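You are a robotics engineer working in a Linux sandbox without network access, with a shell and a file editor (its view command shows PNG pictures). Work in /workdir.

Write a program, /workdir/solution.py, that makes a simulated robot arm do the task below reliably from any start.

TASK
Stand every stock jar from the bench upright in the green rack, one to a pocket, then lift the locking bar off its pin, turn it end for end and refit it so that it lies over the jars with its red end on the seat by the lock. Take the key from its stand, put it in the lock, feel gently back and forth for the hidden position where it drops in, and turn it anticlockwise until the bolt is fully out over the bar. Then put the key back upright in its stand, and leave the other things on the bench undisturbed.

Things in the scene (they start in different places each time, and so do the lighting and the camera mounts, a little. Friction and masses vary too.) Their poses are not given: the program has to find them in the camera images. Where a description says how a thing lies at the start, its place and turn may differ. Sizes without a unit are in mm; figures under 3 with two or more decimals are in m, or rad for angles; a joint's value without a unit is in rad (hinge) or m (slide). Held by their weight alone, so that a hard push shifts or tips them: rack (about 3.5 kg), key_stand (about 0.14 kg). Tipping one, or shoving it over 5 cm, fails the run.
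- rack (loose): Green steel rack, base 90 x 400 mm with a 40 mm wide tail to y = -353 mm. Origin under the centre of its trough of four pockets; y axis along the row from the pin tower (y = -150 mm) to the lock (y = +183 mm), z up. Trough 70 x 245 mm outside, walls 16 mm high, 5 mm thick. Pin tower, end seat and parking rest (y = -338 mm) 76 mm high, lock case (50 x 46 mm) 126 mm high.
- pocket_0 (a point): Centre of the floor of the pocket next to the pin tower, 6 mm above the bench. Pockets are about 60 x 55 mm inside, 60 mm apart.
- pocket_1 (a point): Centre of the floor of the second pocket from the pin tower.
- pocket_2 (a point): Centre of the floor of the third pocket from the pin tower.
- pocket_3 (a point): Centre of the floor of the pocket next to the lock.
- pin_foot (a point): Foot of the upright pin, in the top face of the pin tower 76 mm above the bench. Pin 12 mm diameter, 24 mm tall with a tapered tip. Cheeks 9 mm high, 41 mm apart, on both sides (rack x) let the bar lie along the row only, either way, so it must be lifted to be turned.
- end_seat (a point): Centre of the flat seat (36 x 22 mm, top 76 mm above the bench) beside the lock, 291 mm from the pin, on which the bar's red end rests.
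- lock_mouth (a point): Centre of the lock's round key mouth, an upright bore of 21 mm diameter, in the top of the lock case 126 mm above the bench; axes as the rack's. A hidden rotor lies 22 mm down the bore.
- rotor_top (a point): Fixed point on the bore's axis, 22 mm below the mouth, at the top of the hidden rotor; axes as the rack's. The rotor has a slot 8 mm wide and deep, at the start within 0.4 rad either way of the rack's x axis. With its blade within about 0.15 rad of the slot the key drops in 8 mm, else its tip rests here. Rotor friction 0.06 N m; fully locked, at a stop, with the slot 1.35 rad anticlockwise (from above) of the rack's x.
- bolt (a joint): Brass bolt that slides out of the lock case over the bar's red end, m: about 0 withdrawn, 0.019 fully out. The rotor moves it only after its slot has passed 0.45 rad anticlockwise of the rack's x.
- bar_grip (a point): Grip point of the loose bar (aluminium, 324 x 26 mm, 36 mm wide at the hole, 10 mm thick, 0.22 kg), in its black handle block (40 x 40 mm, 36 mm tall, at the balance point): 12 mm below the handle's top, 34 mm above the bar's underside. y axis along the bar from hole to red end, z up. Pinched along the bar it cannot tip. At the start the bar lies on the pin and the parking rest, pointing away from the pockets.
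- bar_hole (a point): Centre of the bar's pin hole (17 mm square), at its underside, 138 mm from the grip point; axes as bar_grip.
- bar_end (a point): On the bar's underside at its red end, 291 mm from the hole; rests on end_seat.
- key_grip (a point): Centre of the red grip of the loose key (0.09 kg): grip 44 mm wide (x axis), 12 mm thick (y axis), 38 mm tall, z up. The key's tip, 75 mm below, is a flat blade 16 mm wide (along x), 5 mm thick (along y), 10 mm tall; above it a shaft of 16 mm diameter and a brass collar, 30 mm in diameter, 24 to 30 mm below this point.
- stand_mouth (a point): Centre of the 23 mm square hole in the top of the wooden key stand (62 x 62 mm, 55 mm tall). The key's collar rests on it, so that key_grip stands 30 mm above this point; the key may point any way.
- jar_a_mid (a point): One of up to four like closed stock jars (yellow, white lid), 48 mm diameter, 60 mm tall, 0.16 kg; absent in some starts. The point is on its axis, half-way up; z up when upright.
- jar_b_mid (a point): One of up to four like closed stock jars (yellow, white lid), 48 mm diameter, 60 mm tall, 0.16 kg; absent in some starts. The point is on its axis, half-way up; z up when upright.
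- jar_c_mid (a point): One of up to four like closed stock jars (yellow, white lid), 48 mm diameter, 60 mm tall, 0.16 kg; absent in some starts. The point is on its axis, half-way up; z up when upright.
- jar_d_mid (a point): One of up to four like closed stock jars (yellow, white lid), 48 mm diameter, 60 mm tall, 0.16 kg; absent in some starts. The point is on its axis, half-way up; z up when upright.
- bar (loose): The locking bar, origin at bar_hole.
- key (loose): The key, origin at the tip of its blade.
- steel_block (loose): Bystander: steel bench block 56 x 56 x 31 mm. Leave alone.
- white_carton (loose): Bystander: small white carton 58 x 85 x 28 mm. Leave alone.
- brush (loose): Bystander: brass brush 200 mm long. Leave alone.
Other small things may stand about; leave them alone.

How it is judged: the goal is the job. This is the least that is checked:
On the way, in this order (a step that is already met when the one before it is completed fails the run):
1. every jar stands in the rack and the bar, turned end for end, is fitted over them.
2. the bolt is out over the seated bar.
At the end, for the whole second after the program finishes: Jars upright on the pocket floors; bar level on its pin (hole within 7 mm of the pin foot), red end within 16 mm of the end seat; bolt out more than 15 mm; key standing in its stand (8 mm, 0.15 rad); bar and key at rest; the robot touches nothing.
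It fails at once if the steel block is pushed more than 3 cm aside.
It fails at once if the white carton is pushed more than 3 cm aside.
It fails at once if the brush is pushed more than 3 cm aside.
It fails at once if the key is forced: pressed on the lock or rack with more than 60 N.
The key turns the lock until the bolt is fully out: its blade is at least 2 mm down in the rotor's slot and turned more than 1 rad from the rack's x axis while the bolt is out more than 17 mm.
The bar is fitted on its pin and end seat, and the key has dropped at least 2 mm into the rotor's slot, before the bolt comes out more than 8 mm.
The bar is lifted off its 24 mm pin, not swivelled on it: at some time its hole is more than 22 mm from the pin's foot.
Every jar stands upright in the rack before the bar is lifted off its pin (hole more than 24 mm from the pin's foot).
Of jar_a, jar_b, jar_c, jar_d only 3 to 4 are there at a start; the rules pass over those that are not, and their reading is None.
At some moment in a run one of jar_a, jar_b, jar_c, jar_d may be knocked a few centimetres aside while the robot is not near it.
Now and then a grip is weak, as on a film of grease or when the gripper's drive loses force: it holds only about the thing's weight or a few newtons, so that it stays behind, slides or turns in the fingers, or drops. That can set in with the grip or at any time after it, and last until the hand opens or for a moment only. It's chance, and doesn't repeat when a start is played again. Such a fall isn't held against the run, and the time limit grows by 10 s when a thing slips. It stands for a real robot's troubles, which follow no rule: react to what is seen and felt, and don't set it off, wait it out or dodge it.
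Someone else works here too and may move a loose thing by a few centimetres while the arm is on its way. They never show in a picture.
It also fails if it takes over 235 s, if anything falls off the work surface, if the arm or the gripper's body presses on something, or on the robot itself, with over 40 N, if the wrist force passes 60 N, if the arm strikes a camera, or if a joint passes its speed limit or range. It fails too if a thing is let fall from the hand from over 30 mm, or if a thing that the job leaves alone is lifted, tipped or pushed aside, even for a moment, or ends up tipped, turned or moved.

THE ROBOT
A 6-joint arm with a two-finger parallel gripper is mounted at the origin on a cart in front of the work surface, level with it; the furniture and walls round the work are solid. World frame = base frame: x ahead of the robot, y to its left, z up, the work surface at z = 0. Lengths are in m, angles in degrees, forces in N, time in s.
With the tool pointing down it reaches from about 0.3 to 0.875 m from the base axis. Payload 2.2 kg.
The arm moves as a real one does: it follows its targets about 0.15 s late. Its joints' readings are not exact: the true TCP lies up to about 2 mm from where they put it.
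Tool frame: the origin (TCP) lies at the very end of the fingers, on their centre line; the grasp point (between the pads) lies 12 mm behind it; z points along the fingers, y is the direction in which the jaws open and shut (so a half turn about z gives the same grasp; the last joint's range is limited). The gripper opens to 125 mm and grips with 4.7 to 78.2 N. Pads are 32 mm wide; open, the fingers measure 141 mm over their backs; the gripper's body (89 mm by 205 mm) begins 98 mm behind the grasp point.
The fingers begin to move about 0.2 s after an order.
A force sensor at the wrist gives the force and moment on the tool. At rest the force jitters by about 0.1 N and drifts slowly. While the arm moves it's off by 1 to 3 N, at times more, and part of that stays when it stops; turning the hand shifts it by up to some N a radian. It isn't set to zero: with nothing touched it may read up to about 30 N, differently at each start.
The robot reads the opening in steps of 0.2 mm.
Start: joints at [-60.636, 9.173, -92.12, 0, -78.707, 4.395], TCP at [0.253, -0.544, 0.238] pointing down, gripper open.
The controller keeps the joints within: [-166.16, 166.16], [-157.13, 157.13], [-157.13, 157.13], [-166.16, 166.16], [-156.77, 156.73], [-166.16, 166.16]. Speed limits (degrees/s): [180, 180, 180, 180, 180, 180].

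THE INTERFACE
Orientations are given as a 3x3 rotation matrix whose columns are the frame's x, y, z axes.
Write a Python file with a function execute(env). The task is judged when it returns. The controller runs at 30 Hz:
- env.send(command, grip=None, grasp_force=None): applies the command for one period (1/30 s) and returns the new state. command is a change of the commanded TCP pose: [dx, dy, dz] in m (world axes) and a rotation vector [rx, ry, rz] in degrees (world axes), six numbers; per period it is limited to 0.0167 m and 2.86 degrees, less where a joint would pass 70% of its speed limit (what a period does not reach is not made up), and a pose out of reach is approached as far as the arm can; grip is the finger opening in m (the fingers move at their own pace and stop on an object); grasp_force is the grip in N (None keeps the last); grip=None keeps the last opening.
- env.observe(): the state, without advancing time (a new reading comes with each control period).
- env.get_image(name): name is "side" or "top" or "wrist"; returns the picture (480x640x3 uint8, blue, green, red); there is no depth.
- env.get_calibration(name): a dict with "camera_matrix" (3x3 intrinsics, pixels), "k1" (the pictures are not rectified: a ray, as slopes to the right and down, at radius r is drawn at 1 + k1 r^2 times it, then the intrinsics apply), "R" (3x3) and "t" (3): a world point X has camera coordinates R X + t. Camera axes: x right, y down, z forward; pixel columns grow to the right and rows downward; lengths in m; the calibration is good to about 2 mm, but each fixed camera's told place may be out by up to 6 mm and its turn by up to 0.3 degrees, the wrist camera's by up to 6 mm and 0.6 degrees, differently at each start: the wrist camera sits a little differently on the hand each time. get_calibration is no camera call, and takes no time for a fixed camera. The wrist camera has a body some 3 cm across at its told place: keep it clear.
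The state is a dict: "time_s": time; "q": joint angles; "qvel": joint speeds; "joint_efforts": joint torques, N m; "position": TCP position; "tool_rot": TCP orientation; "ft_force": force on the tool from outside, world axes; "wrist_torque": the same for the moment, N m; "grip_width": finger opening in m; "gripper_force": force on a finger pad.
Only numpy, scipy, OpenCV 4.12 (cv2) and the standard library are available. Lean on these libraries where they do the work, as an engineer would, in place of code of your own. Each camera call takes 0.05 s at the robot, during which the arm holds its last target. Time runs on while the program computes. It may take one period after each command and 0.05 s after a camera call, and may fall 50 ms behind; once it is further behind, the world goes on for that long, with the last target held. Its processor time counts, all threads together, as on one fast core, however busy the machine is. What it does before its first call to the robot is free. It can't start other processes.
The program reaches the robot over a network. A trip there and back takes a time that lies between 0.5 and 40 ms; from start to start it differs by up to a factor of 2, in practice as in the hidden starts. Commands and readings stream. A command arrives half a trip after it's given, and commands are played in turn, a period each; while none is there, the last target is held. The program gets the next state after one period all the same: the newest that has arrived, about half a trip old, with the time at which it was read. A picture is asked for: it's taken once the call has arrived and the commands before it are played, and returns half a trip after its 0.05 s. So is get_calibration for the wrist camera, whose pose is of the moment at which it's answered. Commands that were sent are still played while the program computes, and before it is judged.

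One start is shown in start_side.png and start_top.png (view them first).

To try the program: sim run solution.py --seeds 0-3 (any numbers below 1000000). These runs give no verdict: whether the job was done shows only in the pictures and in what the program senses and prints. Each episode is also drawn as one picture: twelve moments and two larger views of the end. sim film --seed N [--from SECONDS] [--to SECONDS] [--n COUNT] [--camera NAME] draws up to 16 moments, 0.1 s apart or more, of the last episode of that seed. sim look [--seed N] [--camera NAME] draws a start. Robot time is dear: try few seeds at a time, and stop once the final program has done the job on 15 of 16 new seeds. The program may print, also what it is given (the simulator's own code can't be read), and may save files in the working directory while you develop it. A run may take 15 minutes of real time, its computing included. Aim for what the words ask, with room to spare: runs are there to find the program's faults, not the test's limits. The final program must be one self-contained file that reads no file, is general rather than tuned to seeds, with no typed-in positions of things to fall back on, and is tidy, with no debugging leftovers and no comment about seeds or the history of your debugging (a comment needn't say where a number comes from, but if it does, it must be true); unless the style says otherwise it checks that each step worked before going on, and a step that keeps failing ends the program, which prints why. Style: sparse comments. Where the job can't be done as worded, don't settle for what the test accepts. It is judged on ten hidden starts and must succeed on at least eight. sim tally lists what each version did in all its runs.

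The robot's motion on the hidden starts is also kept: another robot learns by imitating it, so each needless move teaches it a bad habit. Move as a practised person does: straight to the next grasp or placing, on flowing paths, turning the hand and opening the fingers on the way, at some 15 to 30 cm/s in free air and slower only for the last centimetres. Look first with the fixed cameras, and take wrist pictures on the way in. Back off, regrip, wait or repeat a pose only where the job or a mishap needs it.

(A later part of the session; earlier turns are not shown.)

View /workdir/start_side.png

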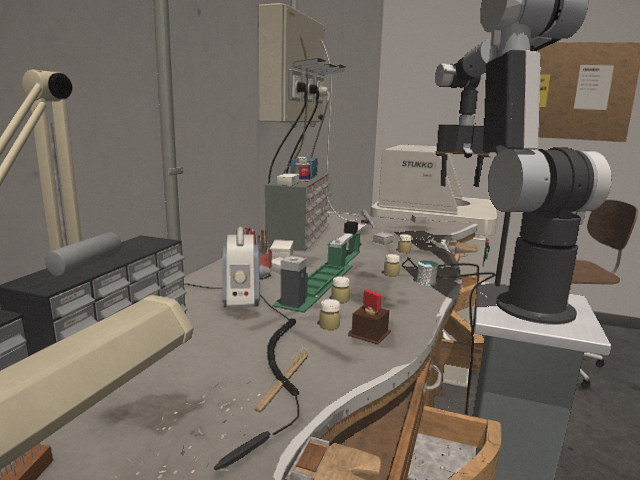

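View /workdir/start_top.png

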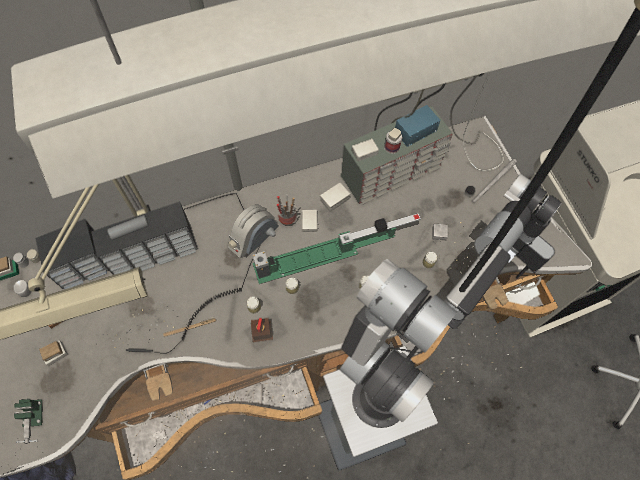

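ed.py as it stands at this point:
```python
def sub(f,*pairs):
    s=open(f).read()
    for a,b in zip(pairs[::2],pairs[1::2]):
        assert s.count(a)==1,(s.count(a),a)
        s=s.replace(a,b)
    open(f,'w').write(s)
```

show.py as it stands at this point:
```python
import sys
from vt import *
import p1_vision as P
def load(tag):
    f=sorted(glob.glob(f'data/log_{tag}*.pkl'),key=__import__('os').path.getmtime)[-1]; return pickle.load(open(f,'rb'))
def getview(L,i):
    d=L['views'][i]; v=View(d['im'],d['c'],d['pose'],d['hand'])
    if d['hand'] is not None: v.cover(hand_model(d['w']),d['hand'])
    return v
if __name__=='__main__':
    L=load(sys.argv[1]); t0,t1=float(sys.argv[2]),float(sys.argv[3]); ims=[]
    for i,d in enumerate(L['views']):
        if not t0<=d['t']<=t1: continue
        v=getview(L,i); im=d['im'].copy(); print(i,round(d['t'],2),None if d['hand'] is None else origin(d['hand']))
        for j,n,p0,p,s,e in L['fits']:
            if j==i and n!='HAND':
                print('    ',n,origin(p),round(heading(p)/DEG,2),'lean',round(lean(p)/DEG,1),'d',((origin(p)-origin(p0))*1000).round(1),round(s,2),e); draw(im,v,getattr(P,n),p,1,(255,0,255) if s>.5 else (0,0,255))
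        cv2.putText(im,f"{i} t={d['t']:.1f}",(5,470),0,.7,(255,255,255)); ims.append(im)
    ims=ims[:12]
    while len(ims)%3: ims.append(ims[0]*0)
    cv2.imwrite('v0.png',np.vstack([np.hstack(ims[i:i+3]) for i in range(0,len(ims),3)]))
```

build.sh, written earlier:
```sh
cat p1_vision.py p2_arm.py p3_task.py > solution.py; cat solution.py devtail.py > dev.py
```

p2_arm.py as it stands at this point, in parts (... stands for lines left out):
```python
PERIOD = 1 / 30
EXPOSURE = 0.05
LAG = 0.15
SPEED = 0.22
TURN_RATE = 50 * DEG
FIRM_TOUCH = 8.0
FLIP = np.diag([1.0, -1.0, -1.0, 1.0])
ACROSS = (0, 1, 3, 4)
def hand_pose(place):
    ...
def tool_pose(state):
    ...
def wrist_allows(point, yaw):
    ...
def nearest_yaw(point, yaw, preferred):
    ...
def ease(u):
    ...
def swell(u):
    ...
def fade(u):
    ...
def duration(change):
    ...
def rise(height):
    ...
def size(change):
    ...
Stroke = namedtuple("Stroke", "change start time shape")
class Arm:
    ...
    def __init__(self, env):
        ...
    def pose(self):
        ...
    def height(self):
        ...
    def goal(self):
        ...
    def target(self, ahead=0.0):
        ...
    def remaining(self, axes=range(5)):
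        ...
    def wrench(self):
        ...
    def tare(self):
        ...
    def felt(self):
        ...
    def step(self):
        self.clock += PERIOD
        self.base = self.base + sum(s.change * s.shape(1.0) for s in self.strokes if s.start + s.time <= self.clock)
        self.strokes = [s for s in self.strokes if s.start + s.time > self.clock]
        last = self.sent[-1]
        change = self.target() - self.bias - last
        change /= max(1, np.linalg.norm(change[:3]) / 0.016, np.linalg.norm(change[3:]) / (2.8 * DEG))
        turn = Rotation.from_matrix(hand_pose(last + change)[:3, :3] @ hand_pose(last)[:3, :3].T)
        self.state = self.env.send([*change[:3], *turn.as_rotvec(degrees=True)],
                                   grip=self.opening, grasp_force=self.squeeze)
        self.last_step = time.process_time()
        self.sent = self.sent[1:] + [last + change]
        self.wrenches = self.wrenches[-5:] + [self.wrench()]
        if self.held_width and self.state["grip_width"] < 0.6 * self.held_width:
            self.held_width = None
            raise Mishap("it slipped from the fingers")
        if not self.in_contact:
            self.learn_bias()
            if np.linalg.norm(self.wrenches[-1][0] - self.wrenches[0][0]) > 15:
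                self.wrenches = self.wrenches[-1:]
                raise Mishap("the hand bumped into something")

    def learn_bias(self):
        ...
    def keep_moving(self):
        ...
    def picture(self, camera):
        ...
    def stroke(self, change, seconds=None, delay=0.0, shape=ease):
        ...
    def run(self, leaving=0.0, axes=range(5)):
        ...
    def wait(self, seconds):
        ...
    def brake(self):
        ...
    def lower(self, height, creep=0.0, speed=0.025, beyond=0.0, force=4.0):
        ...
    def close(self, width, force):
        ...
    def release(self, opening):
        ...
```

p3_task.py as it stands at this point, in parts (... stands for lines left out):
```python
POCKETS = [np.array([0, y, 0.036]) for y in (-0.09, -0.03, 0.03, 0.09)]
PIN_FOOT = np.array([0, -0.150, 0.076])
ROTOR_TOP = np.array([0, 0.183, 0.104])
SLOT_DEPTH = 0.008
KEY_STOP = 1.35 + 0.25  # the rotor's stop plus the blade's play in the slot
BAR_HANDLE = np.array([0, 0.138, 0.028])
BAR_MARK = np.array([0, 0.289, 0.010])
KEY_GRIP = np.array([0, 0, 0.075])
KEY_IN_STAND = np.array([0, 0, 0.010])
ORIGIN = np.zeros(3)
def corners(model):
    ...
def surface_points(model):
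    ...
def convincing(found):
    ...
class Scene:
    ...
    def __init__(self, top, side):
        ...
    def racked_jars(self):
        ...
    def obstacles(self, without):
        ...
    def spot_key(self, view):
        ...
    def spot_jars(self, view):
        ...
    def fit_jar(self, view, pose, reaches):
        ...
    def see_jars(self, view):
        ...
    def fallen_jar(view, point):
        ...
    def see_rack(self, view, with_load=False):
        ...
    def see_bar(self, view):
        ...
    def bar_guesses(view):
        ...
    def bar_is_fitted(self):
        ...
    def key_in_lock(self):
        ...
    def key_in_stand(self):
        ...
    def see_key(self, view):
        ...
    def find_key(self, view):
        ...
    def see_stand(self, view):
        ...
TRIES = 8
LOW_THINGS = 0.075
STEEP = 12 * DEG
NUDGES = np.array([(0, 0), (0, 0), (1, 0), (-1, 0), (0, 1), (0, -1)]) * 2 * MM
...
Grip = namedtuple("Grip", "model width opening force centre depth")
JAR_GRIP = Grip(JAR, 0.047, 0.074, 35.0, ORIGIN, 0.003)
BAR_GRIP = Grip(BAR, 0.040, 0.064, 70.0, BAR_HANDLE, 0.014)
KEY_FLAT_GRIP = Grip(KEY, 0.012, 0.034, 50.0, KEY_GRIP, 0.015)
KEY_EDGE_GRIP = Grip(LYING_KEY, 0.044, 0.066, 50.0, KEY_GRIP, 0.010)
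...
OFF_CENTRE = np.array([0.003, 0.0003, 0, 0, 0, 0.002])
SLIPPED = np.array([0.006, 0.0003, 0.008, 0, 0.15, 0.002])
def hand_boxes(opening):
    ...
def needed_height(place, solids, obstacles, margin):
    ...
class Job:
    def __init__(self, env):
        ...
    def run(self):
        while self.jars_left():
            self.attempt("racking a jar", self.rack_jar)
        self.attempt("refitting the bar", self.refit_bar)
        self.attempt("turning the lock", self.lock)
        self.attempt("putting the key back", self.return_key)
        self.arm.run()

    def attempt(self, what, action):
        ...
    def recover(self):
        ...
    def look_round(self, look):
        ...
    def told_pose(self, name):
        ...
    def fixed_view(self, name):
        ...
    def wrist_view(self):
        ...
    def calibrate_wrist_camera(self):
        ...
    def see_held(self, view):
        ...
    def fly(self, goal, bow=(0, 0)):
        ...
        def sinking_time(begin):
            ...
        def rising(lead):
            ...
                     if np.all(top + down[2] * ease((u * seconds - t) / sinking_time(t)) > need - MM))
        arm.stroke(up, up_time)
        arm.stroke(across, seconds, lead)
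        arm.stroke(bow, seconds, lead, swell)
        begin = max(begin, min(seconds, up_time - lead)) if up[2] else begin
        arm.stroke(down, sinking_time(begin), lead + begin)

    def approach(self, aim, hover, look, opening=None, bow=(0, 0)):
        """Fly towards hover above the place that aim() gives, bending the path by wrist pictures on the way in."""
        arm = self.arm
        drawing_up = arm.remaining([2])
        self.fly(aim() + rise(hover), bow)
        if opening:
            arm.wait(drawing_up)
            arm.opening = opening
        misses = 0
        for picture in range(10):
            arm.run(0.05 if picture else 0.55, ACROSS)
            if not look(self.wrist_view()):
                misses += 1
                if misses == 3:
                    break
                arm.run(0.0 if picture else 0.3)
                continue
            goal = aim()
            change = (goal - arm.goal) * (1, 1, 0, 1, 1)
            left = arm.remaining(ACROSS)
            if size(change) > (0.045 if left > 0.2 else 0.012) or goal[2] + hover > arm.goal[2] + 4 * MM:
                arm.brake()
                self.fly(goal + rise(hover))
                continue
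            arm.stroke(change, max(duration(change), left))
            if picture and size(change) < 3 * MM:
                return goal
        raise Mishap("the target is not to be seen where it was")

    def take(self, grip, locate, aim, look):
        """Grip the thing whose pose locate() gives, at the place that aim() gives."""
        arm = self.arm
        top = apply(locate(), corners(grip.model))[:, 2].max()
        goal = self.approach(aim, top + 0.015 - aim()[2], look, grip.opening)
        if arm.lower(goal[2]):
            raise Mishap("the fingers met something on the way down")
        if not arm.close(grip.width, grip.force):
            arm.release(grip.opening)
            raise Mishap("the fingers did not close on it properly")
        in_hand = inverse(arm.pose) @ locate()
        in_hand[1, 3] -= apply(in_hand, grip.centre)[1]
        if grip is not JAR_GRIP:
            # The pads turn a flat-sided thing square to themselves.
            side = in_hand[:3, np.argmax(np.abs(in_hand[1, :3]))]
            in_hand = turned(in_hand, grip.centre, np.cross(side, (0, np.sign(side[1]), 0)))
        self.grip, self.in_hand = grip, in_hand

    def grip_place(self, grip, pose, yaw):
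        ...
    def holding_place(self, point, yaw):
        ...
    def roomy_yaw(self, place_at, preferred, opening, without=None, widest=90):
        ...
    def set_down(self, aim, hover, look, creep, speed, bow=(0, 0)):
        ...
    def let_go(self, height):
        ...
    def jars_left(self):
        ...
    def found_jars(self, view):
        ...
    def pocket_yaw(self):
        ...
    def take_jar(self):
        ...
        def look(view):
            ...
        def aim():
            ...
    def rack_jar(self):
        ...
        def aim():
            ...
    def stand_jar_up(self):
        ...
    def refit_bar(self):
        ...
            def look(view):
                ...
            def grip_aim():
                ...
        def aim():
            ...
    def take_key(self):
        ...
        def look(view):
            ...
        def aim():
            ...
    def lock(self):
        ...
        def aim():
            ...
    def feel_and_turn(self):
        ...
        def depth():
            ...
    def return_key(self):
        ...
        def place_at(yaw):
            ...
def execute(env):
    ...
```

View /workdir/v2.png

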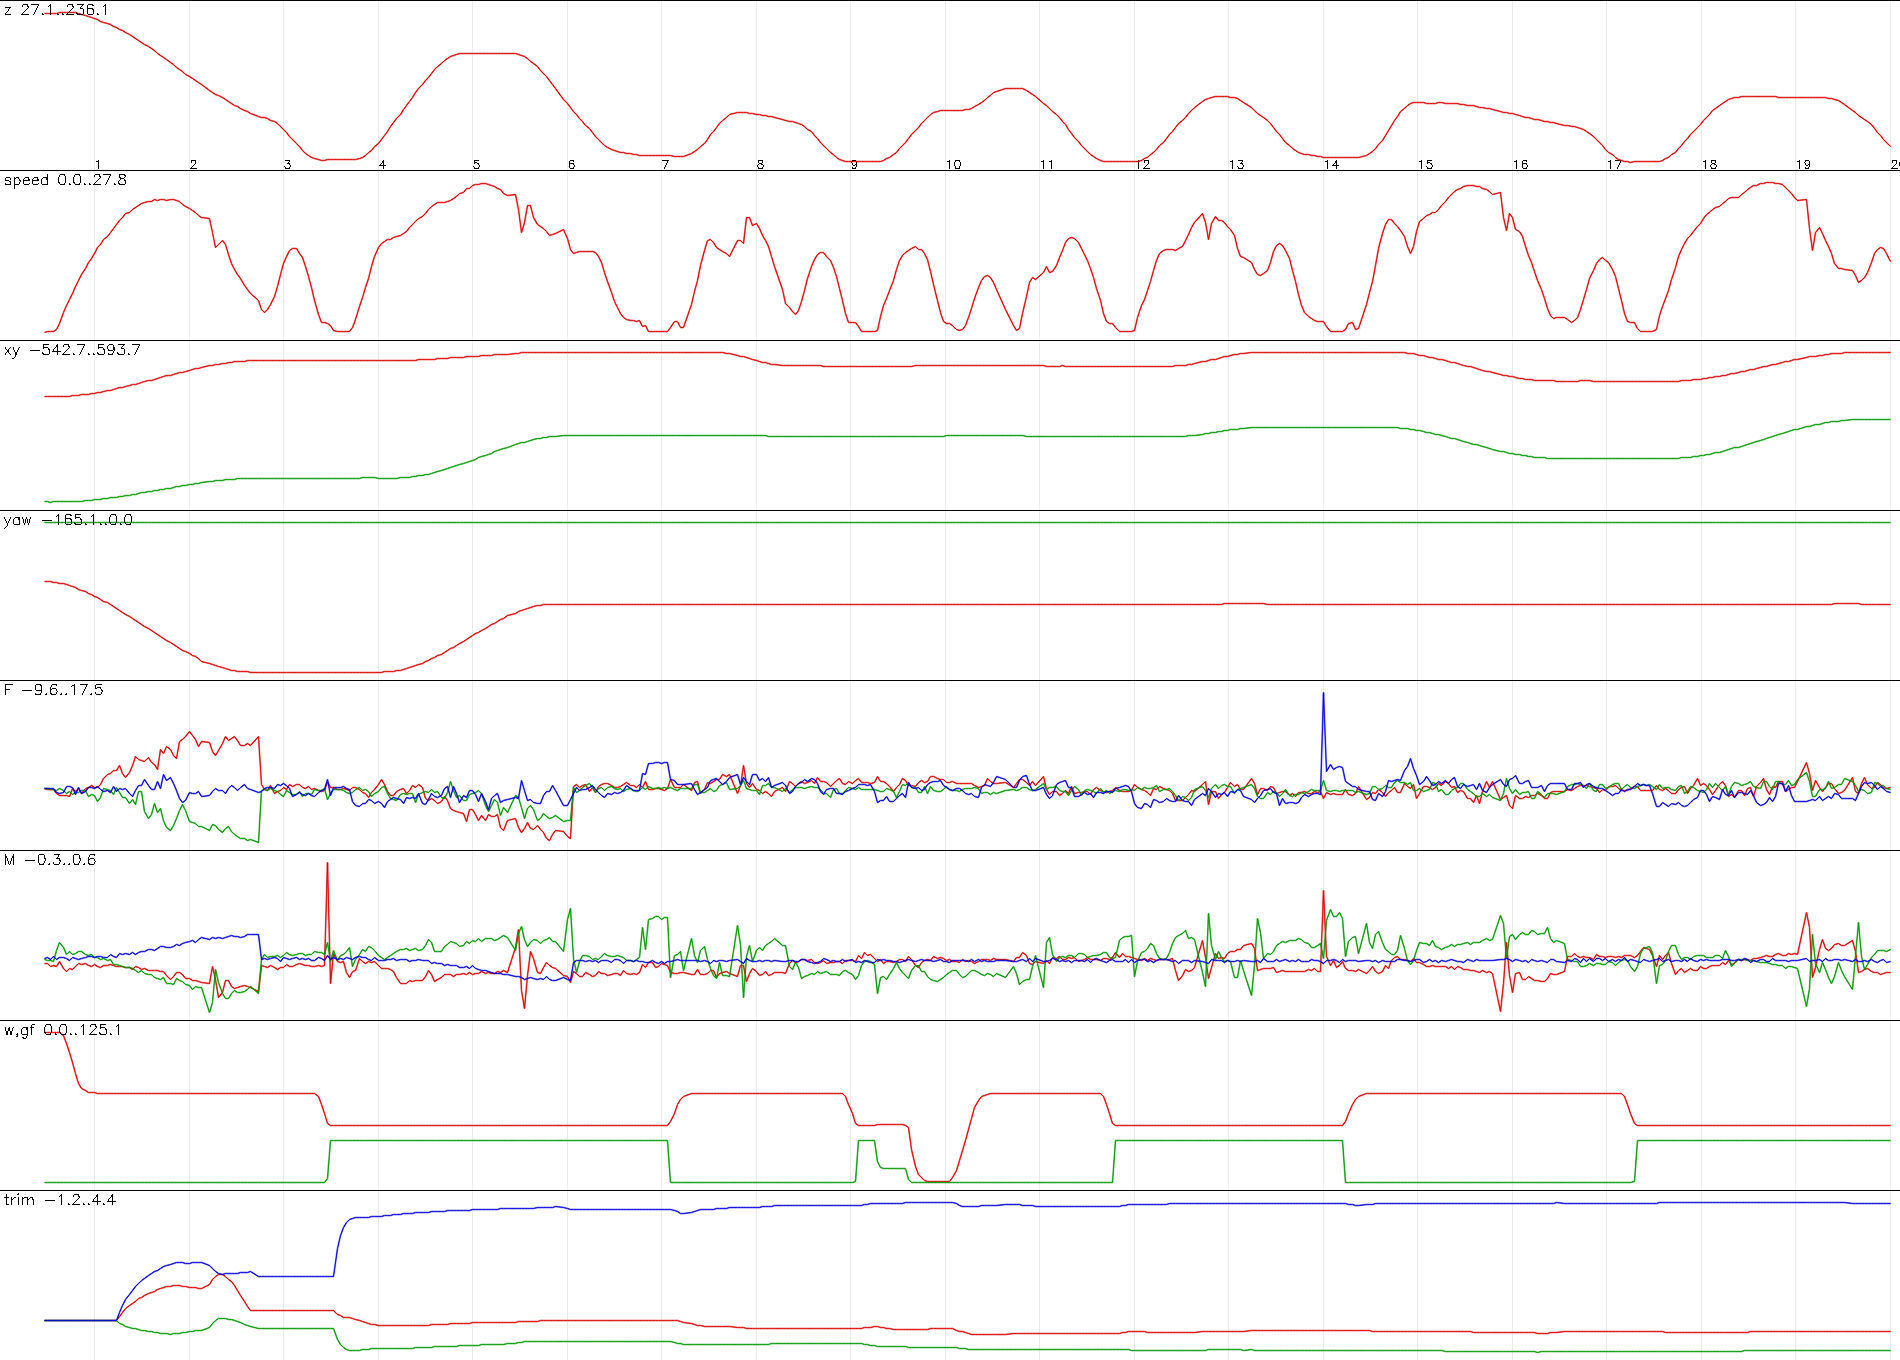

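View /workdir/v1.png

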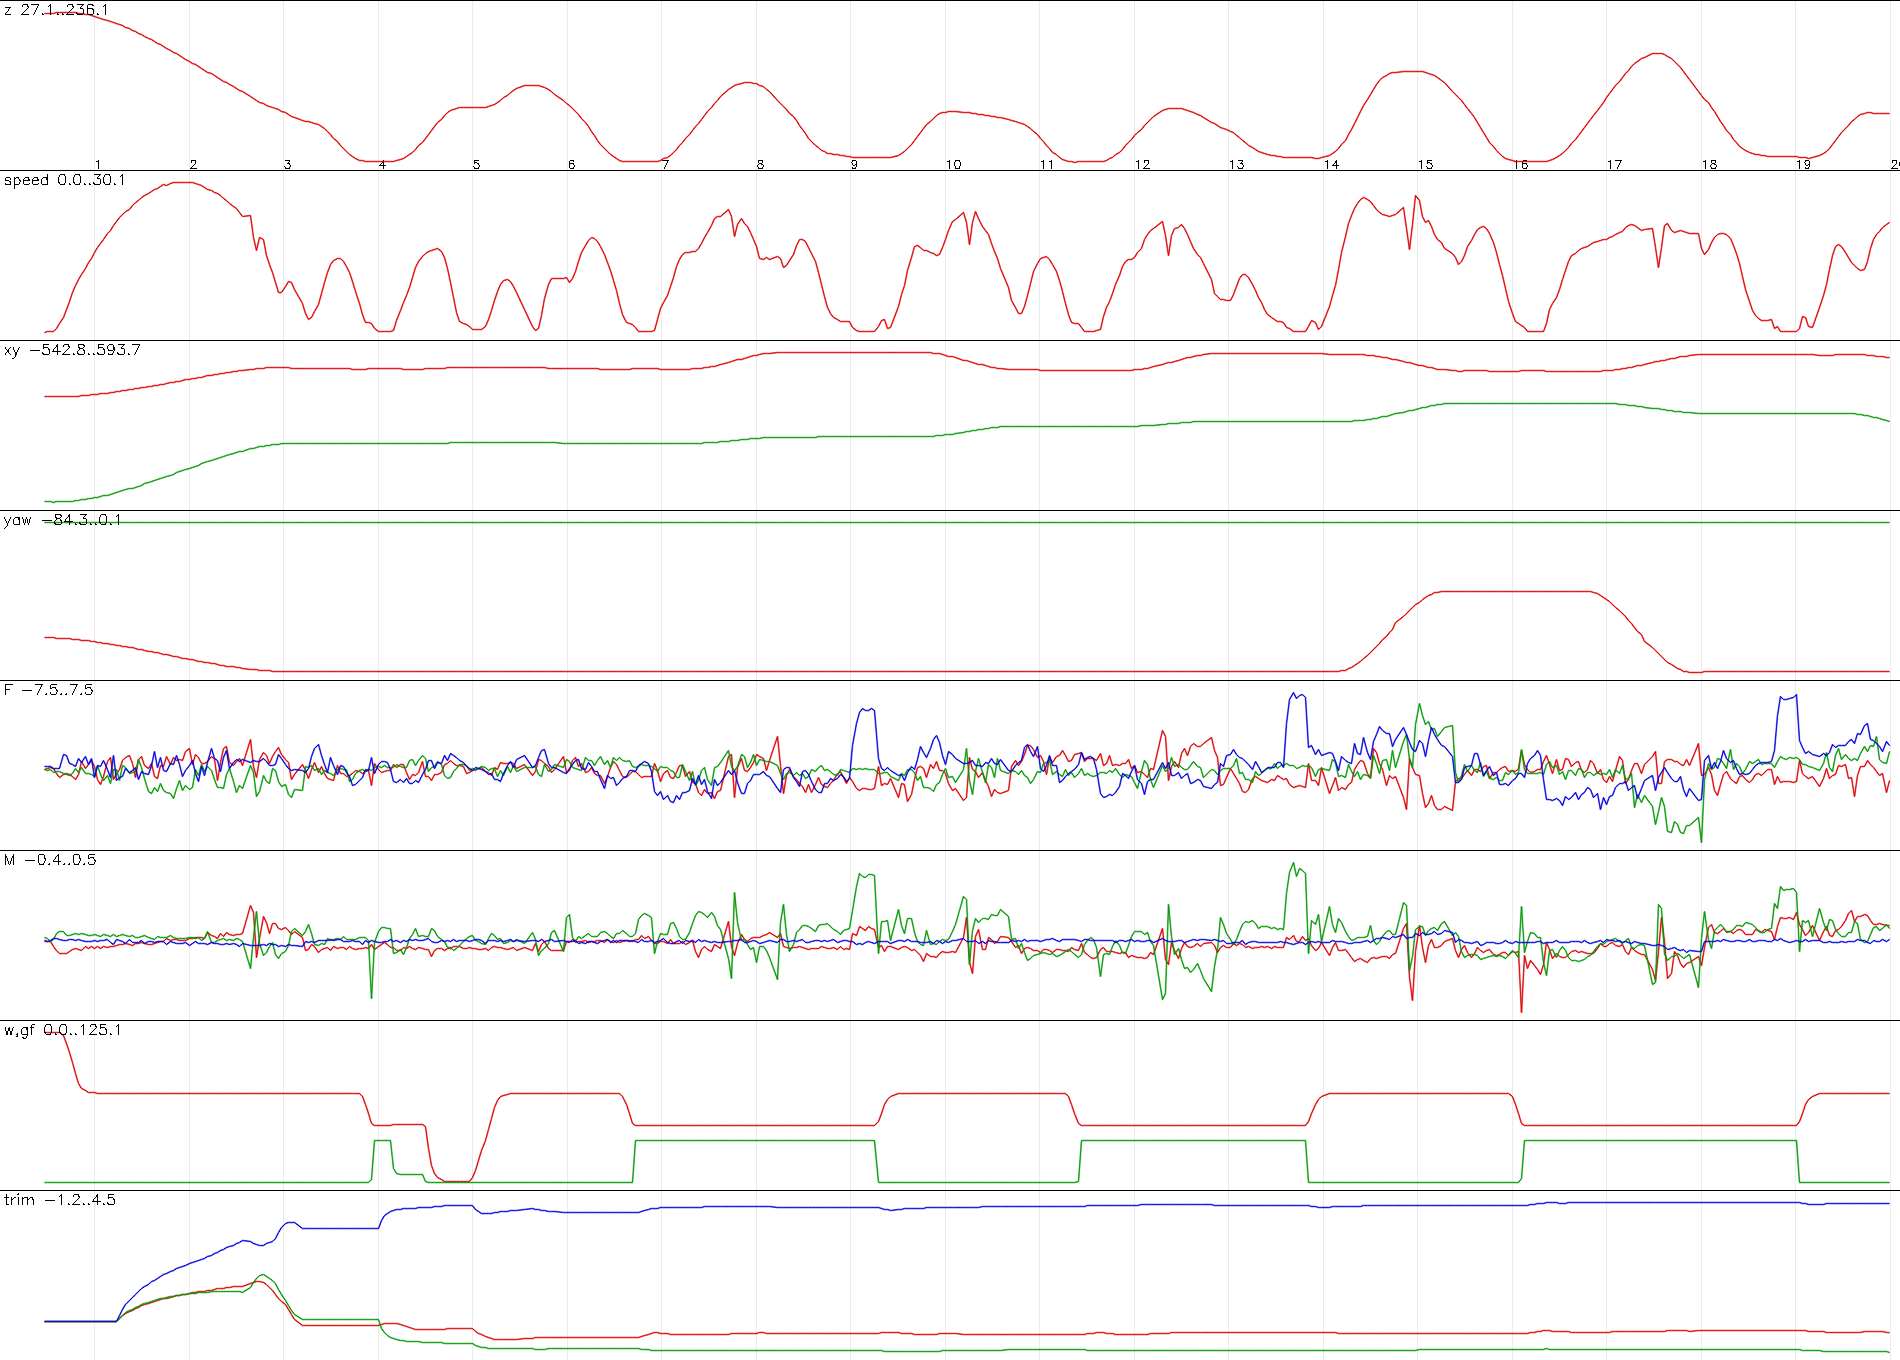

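```bash
cd /workdir; python3 - <<'E'
from ed import sub
sub('p2_arm.py','np.linalg.norm(self.wrenches[-1][0] - self.wrenches[0][0]) > 15','min(np.linalg.norm(w[0] - self.wrenches[0][0]) for w in self.wrenches[-2:]) > 15')
sub('p3_task.py','arm.run(0.05 if picture else 0.55, ACROSS)','arm.run(last_look if picture else 0.55, ACROSS)',
'def approach(self, aim, hover, look, opening=None, bow=(0, 0)):','def approach(self, aim, hover, look, opening=None, bow=(0, 0), last_look=0.05):',
'look, grip.opening)','look, grip.opening, last_look=0.18)',
'(0.045 if left > 0.2 else 0.012)','(0.045 if left > 0.15 else 0.012)')
E
cat > droptail.py <<'E'

import json
CFG=json.load(open('/workdir/drop.json'))
class Dropper:
    def __init__(s,env):
        s.env=env; s.t=None; s.n=0; s.was=None
        rng=np.random.default_rng(int(abs(env.get_calibration('top')['t'][0])*1e7)+CFG.get('salt',0))
        s.kind=CFG['kind']; s.nth=int(rng.choice(CFG['nth'])); s.delay=rng.uniform(*CFG['delay']); s.len=CFG.get('len',0.4)
        builtins.print('drop',s.kind,s.nth,round(s.delay,2))
    def __getattr__(s,n): return getattr(s.env,n)
    def send(s,c,grip=None,grasp_force=None):
        j=JOB[0]; g=getattr(j,'grip',None); now=s.env.observe()['time_s']
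        if g is not None and g is not s.was and g is globals()[s.kind]:
            s.n+=1
            if s.n==s.nth: s.t=now+s.delay; s.w=j.arm.held_width
        s.was=g
        if s.t and s.t<now<s.t+s.len and grip==0: grip=s.w+CFG.get('gap',0.0015)
        return s.env.send(c,grip=grip,grasp_force=grasp_force)
_ex2=execute
LOOK=False
def _run(self):
    if 'j' in CFG['steps']:
        while self.jars_left(): self.attempt("racking a jar", self.rack_jar)
    if 'b' in CFG['steps']: self.attempt("refitting the bar", self.refit_bar)
    if 'l' in CFG['steps']: self.attempt("turning the lock", self.lock)
    if 'k' in CFG['steps']: self.attempt("putting the key back", self.return_key)
    self.arm.run()
Job.run=_run
def execute(env): _ex2(Dropper(env))
E
echo 'cat dev.py droptail.py > drop.py' >> build.sh; sh build.sh
echo '{"kind":"JAR_GRIP","nth":[1,2],"delay":[0.7,1.6],"steps":"j"}' > drop.json; sim run drop.py --seeds 11-14
```

```text
seed 11: ran (27.62 s, 0.86 s of it while the program computed)
  peaks (forces smoothed over 0.04 s; joint_speed as a share of its limit): {'wrist_N': 6.84, 'joint_speed': 0.39}; upsets: ['jar_c knocked at 20.1 s']
  printed:
    drop JAR_GRIP 2 1.47
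    [26.3] done: jars racked, bar fitted, lock turned to its stop, key back in its stand
    jars {0: array([ 0.4, -0.2]), 1: array([0.9, 0.3]), 3: array([ 1. , -0.1]), 2: array([1. , 0.1])} bar [-0.  0.  0.] key [-0.  0. 10.]
    log 0.2207_0.5809
seed 12: ran (12.98 s, 0.34 s of it while the program computed)
  peaks (forces smoothed over 0.04 s; joint_speed as a share of its limit): {'wrist_N': 3.42, 'joint_speed': 0.29}
  printed:
    drop JAR_GRIP 1 0.83
    [4.6] racking a jar: it slipped from the fingers
    [11.7] stopped: a thing that was dropped or moved cannot be found
    jars {} bar [0. 0. 0.] key [ 0.  0. 10.]
    log 0.2092_0.5893
seed 13: ran (12.67 s, 0.46 s of it while the program computed)
  peaks (forces smoothed over 0.04 s; joint_speed as a share of its limit): {'wrist_N': 9.05, 'joint_speed': 0.31}; upsets: ['jar_b was moved 32 mm at 4.1 s']
  printed:
    drop JAR_GRIP 1 0.8
    [4.1] racking a jar: it slipped from the fingers
    [11.3] stopped: a thing that was dropped or moved cannot be found
    jars {} bar [ 0. -0.  0.] key [ 0.  0. 10.]
    log 0.2350_0.5904
seed 14: ran (25.52 s, 0.46 s of it while the program computed)
  peaks (forces smoothed over 0.04 s; joint_speed as a share of its limit): {'wrist_N': 5.96, 'joint_speed': 0.3}
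  printed:
    drop JAR_GRIP 2 1.58
    [24.2] done: jars racked, bar fitted, lock turned to its stop, key back in its stand
    jars {0: array([ 0.2, -0.6]), 2: array([ 0.3, -0.1]), 3: array([0.8, 0.1]), 1: array([ 0.7, -0.1])} bar [0. 0. 0.] key [-0.  0. 10.]
    log 0.2407_0.5825
seed 11 drawn, picture: /workdir/pics/film_29_11.png
seed 12 drawn, picture: /workdir/pics/film_29_12.png
seed 13 drawn, picture: /workdir/pics/film_29_13.png
seed 14 drawn, picture: /workdir/pics/film_29_14.png
4 run
```

```bash
cd /workdir; python3 show.py 0.2350 0 99 | cut -c1-110|head -70;  python3 show.py 0.2350 4 99 >/dev/null; cp v0.png v2.png;python3 show.py 0.2092 0 99 | cut -c1-110 | head -90; python3 show.py 0.2092 4 99 >/dev/null
```

View /workdir/v0.png

View /workdir/v2.png

```text
0 0.05 [ 0.2537 -0.5427  0.2345]
1 0.11 None
     RACK [0.59   0.0244 0.    ] 0.09 lean 0.0 d [-1.8 -2.7  0. ] 0.69 65
     JAR [ 0.3204 -0.3305  0.03  ] 0.0 lean 0.0 d [-0.4  1.9  0. ] 0.75 20
     JAR [0.4401 0.0603 0.03  ] 0.0 lean 0.0 d [-3.8  2.4  0. ] 1.0 23
2 0.16 None
     JAR [ 0.3123 -0.3383  0.03  ] 0.0 lean 0.0 d [-1.6 10.3  0. ] 0.58 20
     JAR [ 0.482  -0.2253  0.03  ] 0.0 lean 0.0 d [-1.8 10.4  0. ] 1.0 29
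     JAR [0.4312 0.0577 0.03  ] 0.0 lean 0.0 d [-2.2  9.   0. ] 0.93 35
3 1.25 [ 0.2879 -0.4366  0.1884]
     JAR [ 0.3136 -0.3302  0.03  ] 0.0 lean 0.0 d [-6.8  0.3  0. ] 0.86 85
     JAR [0.4401 0.0603 0.03  ] 0.0 lean 0.0 d [0. 0. 0.] 0.0 0
     JAR [ 0.482  -0.2253  0.03  ] 0.0 lean 0.0 d [0. 0. 0.] 0.0 0
     JAR [ 0.2456 -0.6307  0.03  ] 0.0 lean 0.0 d [ 1.4 -1.9  0. ] 0.12 9
     JAR [ 0.4925 -0.2365  0.03  ] 0.0 lean 0.0 d [0. 0. 0.] 0.0 0
4 1.63 [ 0.311  -0.357   0.1382]
     JAR [ 0.3139 -0.3308  0.03  ] 0.0 lean 0.0 d [ 0.3 -0.5  0. ] 0.85 79
     JAR [0.4401 0.0603 0.03  ] 0.0 lean 0.0 d [0. 0. 0.] 0.0 0
     JAR [ 0.482  -0.2253  0.03  ] 0.0 lean 0.0 d [0. 0. 0.] 0.0 0
     JAR [ 0.4869 -0.2236  0.03  ] 0.0 lean 0.0 d [0. 0. 0.] 0.0 0
5 5.05 [ 0.534  -0.1231  0.1809]
     JAR [0.4401 0.0603 0.03  ] 0.0 lean 0.0 d [0. 0. 0.] 0.0 0
     JAR [ 0.4845 -0.2229  0.03  ] 0.0 lean 0.0 d [2.5 2.3 0. ] 0.71 58
     JAR [ 0.4848 -0.1562  0.03  ] 0.0 lean 0.0 d [-1.7  6.4  0. ] 0.0 8
     JAR [ 0.3528 -0.1754  0.03  ] 0.0 lean 0.0 d [-1.6 -2.7  0. ] 0.39 46
6 5.85 [ 0.5346 -0.123   0.2623]
     JAR [ 0.4843 -0.2228  0.03  ] 0.0 lean 0.0 d [-0.2  0.1  0. ] 0.77 62
     JAR [0.4401 0.0603 0.03  ] 0.0 lean 0.0 d [0. 0. 0.] 0.0 0
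     JAR [ 0.3632 -0.1628  0.03  ] 0.0 lean 0.0 d [ 5.4 -3.2  0. ] 0.45 48
7 7.39 [0.5331 0.0265 0.2702]
     JAR [ 0.4843 -0.2228  0.03  ] 0.0 lean 0.0 d [0. 0. 0.] 0.0 0
     JAR [0.4486 0.0618 0.03  ] 0.0 lean 0.0 d [8.5 1.4 0. ] 0.19 16
     JAR [ 0.4847 -0.2215  0.03  ] 0.0 lean 0.0 d [0. 0. 0.] 0.0 0
     JAR [ 0.3233 -0.1845  0.03  ] 0.0 lean 0.0 d [-10.1  -1.9   0. ] 0.05 5
     JAR [0.4169 0.0329 0.03  ] 0.0 lean 0.0 d [ 0.9 -0.7  0. ] 0.89 77
8 9.63 [ 0.5343 -0.2731  0.2713]
     JAR [0.4169 0.0329 0.03  ] 0.0 lean 0.0 d [0. 0. 0.] 0.0 0
     JAR [ 0.4843 -0.223   0.03  ] 0.0 lean 0.0 d [-0.  -0.2  0. ] 0.82 64
     JAR [ 0.3588 -0.1571  0.03  ] 0.0 lean 0.0 d [ 2.1 -3.3  0. ] 0.43 24
9 11.32 [ 0.4131 -0.1234  0.2704]
     JAR [ 0.4841 -0.2235  0.03  ] 0.0 lean 0.0 d [-0.2 -0.5  0. ] 0.89 76
     JAR [0.4167 0.0327 0.03  ] 0.0 lean 0.0 d [-0.2 -0.2  0. ] 0.73 69
     JAR [ 0.4038 -0.1894  0.03  ] 0.0 lean 0.0 d [11.  -1.8  0. ] 0.11 11
0 0.05 [ 0.2537 -0.5427  0.2345]
1 0.11 None
     RACK [0.4701 0.1508 0.    ] -1.17 lean 0.0 d [-0.1  0.1  0. ] 0.68 56
     JAR [ 0.5535 -0.0791  0.03  ] 0.0 lean 0.0 d [-2.4  1.2  0. ] 1.0 23
     JAR [ 0.4621 -0.347   0.03  ] 0.0 lean 0.0 d [-0.5  3.1  0. ] 0.91 22
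     JAR [0.5742 0.1852 0.03  ] 0.0 lean 0.0 d [-1.8  1.4  0. ] 1.0 23
2 0.16 None
     JAR [ 0.4687 -0.3579  0.03  ] 0.0 lean 0.0 d [-5.4 10.2  0. ] 0.81 23
     JAR [ 0.5576 -0.0788  0.03  ] 0.0 lean 0.0 d [-2.3  7.9  0. ] 0.9 29
     JAR [0.577  0.1848 0.03  ] 0.0 lean 0.0 d [0.7 3.6 0. ] 0.58 28
3 1.65 [ 0.3892 -0.4176  0.167 ]
     JAR [ 0.5535 -0.0791  0.03  ] 0.0 lean 0.0 d [0. 0. 0.] 0.0 0
     JAR [ 0.4651 -0.3512  0.03  ] 0.0 lean 0.0 d [ 3.1 -4.2  0. ] 0.68 17
     JAR [0.5742 0.1852 0.03  ] 0.0 lean 0.0 d [0. 0. 0.] 0.0 0
     JAR [ 0.2484 -0.6147  0.03  ] 0.0 lean 0.0 d [1.1 8.6 0. ] 0.14 11
     JAR [ 0.4651 -0.3514  0.03  ] 0.0 lean 0.0 d [-0.  -0.8  0. ] 0.72 18
4 2.03 [ 0.4462 -0.363   0.123 ]
     JAR [ 0.5535 -0.0791  0.03  ] 0.0 lean 0.0 d [0. 0. 0.] 0.0 0
     JAR [ 0.465  -0.3524  0.03  ] 0.0 lean 0.0 d [ 2.9 -5.4  0. ] 0.74 76
     JAR [0.5742 0.1852 0.03  ] 0.0 lean 0.0 d [0. 0. 0.] 0.0 0
5 2.23 [ 0.4588 -0.3509  0.1041]
     JAR [ 0.4647 -0.3525  0.03  ] 0.0 lean 0.0 d [-0.3 -0.1  0. ] 0.71 73
     JAR [ 0.5535 -0.0791  0.03  ] 0.0 lean 0.0 d [0. 0. 0.] 0.0 0
     JAR [0.5742 0.1852 0.03  ] 0.0 lean 0.0 d [0. 0. 0.] 0.0 0
6 5.61 [ 0.4668 -0.1568  0.2014]
     JAR [ 0.5556 -0.0829  0.03  ] 0.0 lean 0.0 d [ 2.1 -3.8  0. ] 0.83 30
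     JAR [0.5742 0.1852 0.03  ] 0.0 lean 0.0 d [0. 0. 0.] 0.0 0
     JAR [ 0.4667 -0.2191  0.03  ] 0.0 lean 0.0 d [-1.3  0.9  0. ] 0.13 12
     JAR [ 0.4989 -0.3821  0.03  ] 0.0 lean 0.0 d [-3.2 -5.2  0. ] 0.8 8
7 6.33 [ 0.4674 -0.1568  0.2667]
     JAR [ 0.5555 -0.0827  0.03  ] 0.0 lean 0.0 d [-0.1  0.2  0. ] 0.81 44
     JAR [0.5742 0.1852 0.03  ] 0.0 lean 0.0 d [0. 0. 0.] 0.0 0
     JAR [ 0.5004 -0.3815  0.03  ] 0.0 lean 0.0 d [-2.5 -0.2  0. ] 0.43 25
8 7.81 [ 0.4662 -0.0069  0.2706]
     JAR [ 0.5548 -0.0826  0.03  ] 0.0 lean 0.0 d [-0.7  0.1  0. ] 0.8 73
     JAR [0.5754 0.182  0.03  ] 0.0 lean 0.0 d [ 1.2 -3.3  0. ] 0.95 39
9 10.0 [ 0.4673 -0.3066  0.2712]
     JAR [ 0.5556 -0.0821  0.03  ] 0.0 lean 0.0 d [0.7 0.5 0. ] 1.0 16
     JAR [0.5754 0.182  0.03  ] 0.0 lean 0.0 d [0. 0. 0.] 0.0 0
     JAR [ 0.4835 -0.3781  0.03  ] 0.0 lean 0.0 d [9.6 2.4 0. ] 0.25 23
     JAR [ 0.5556 -0.0821  0.03  ] 0.0 lean 0.0 d [-4.3  7.9  0. ] 1.0 16
10 11.68 [ 0.3461 -0.1567  0.2703]
     JAR [ 0.5555 -0.0832  0.03  ] 0.0 lean 0.0 d [ 0.6 -0.6  0. ] 0.85 80
     JAR [0.5754 0.182  0.03  ] 0.0 lean 0.0 d [0. 0. 0.] 0.0 0
     JAR [ 0.5061 -0.3833  0.03  ] 0.0 lean 0.0 d [-0.7 -0.4  0. ] 0.38 22
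```

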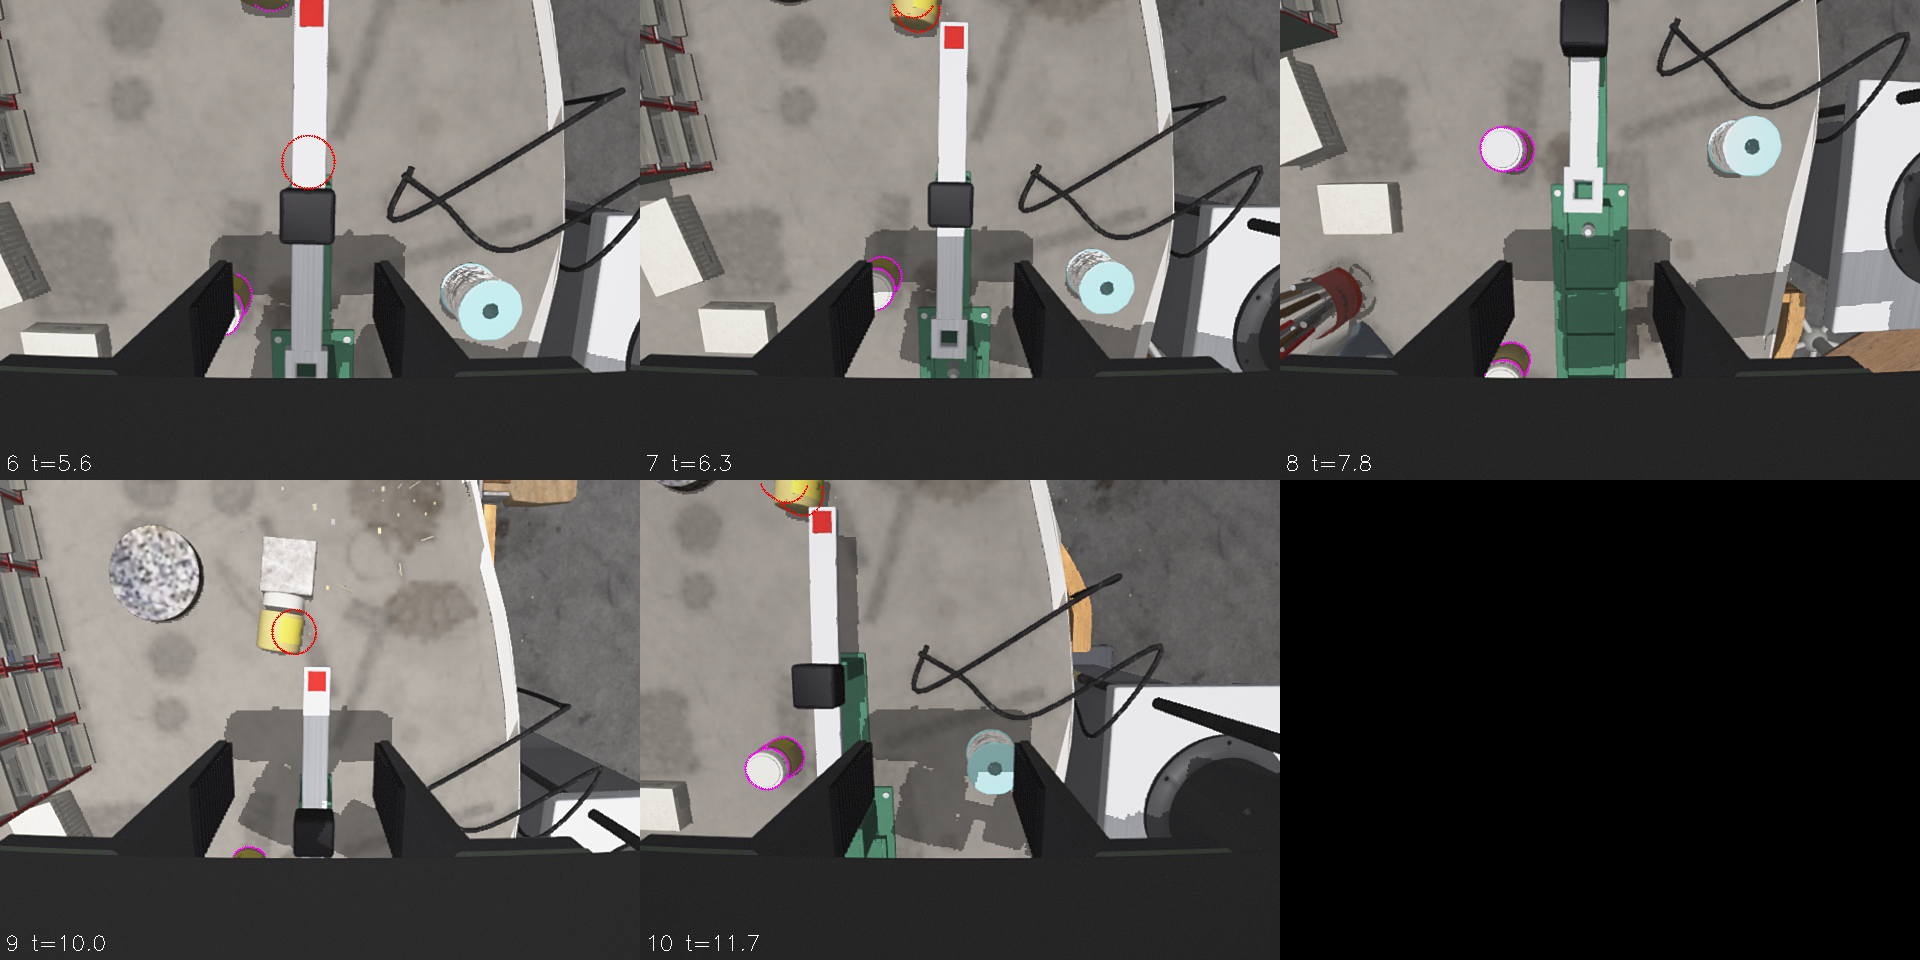

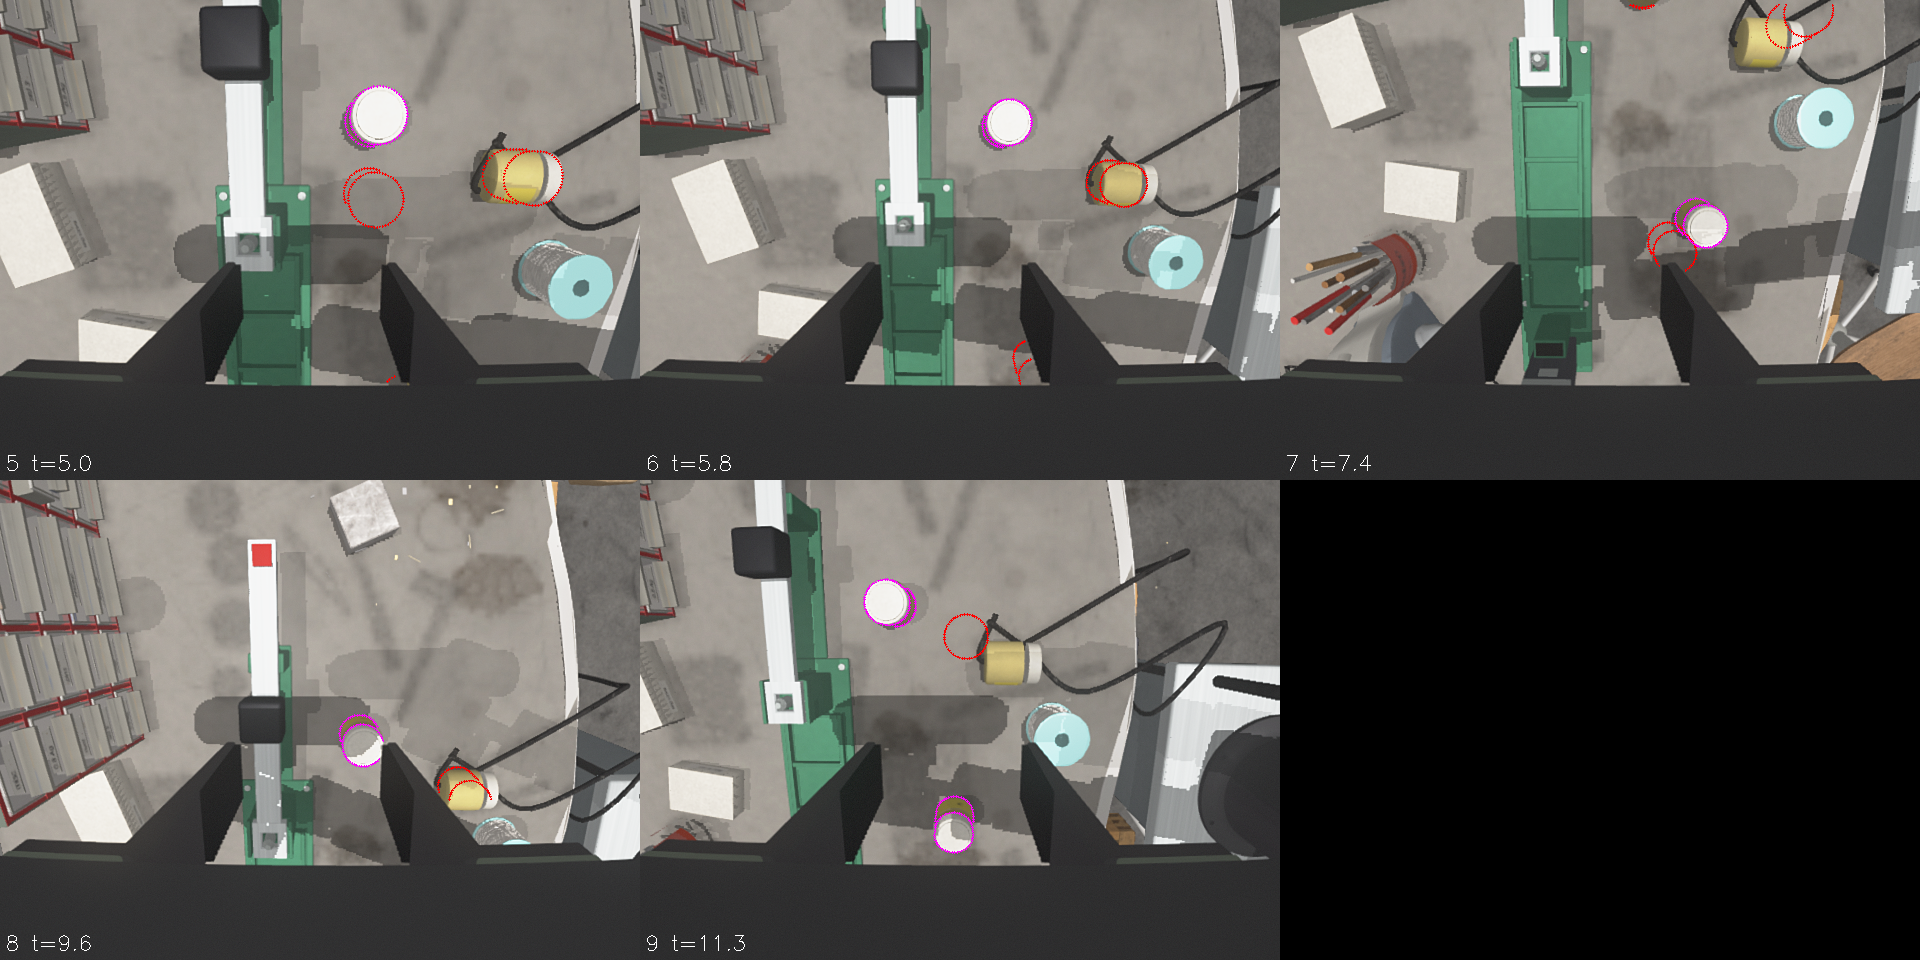

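```bash
cd /workdir; cat > fk.py <<'E'
from show import *
S=[s[0] for t in ('0.2204','0.2450','0.2409') for s in load(t)['states'][::10]]
Q=np.radians([s['q'] for s in S]); Pp=np.array([s['position'] for s in S]); Rr=np.array([s['tool_rot'] for s in S])
def R(ax,a): return Rotation.from_rotvec(np.outer(a,ax)).as_matrix()
def fk(Q,x,full=False):
    R1=R((0,0,1),Q[:,0]); R2=R1@R((0,1,0),Q[:,1]); R3=R2@R((0,-1,0),Q[:,2]); R4=R3@R((0,0,SG),Q[:,3]); R5=R4@R((0,-1,0),Q[:,4]); R6=R5@R((0,0,1),Q[:,5])
    sh=R1@[0,x[1],x[0]]; el=sh+R2@[0,0,x[2]]; wr=el+R3@[x[6],0,x[3]]+R4@[0,x[5],0]; p=wr+R5@[0,0,x[4]]
    return (p,R6,el,wr) if full else p
for SG in (-1,1):
    r=least_squares(lambda x:(fk(Q,x)-Pp).ravel(),[.4,-.046,.4,.4,.3,0,0]); print(SG,r.x,np.abs(r.fun).max(),(fk(Q,r.x,True)[1][5].T@Rr[5]).round(3).ravel())
E
python3 fk.py
```

```text
-1 [ 0.0535 -0.1223  0.4028  0.5456  0.1041  0.0763  0.0016] 0.008576729567460995 [-1.     0.     0.001 -0.    -1.     0.001  0.001  0.001  1.   ]
1 [ 0.3396  0.0159  0.4041  0.5444  0.3934 -0.0618 -0.    ] 6.510925132374723e-11 [-1.  0. -0.  0. -1.  0.  0. -0.  1.]
```

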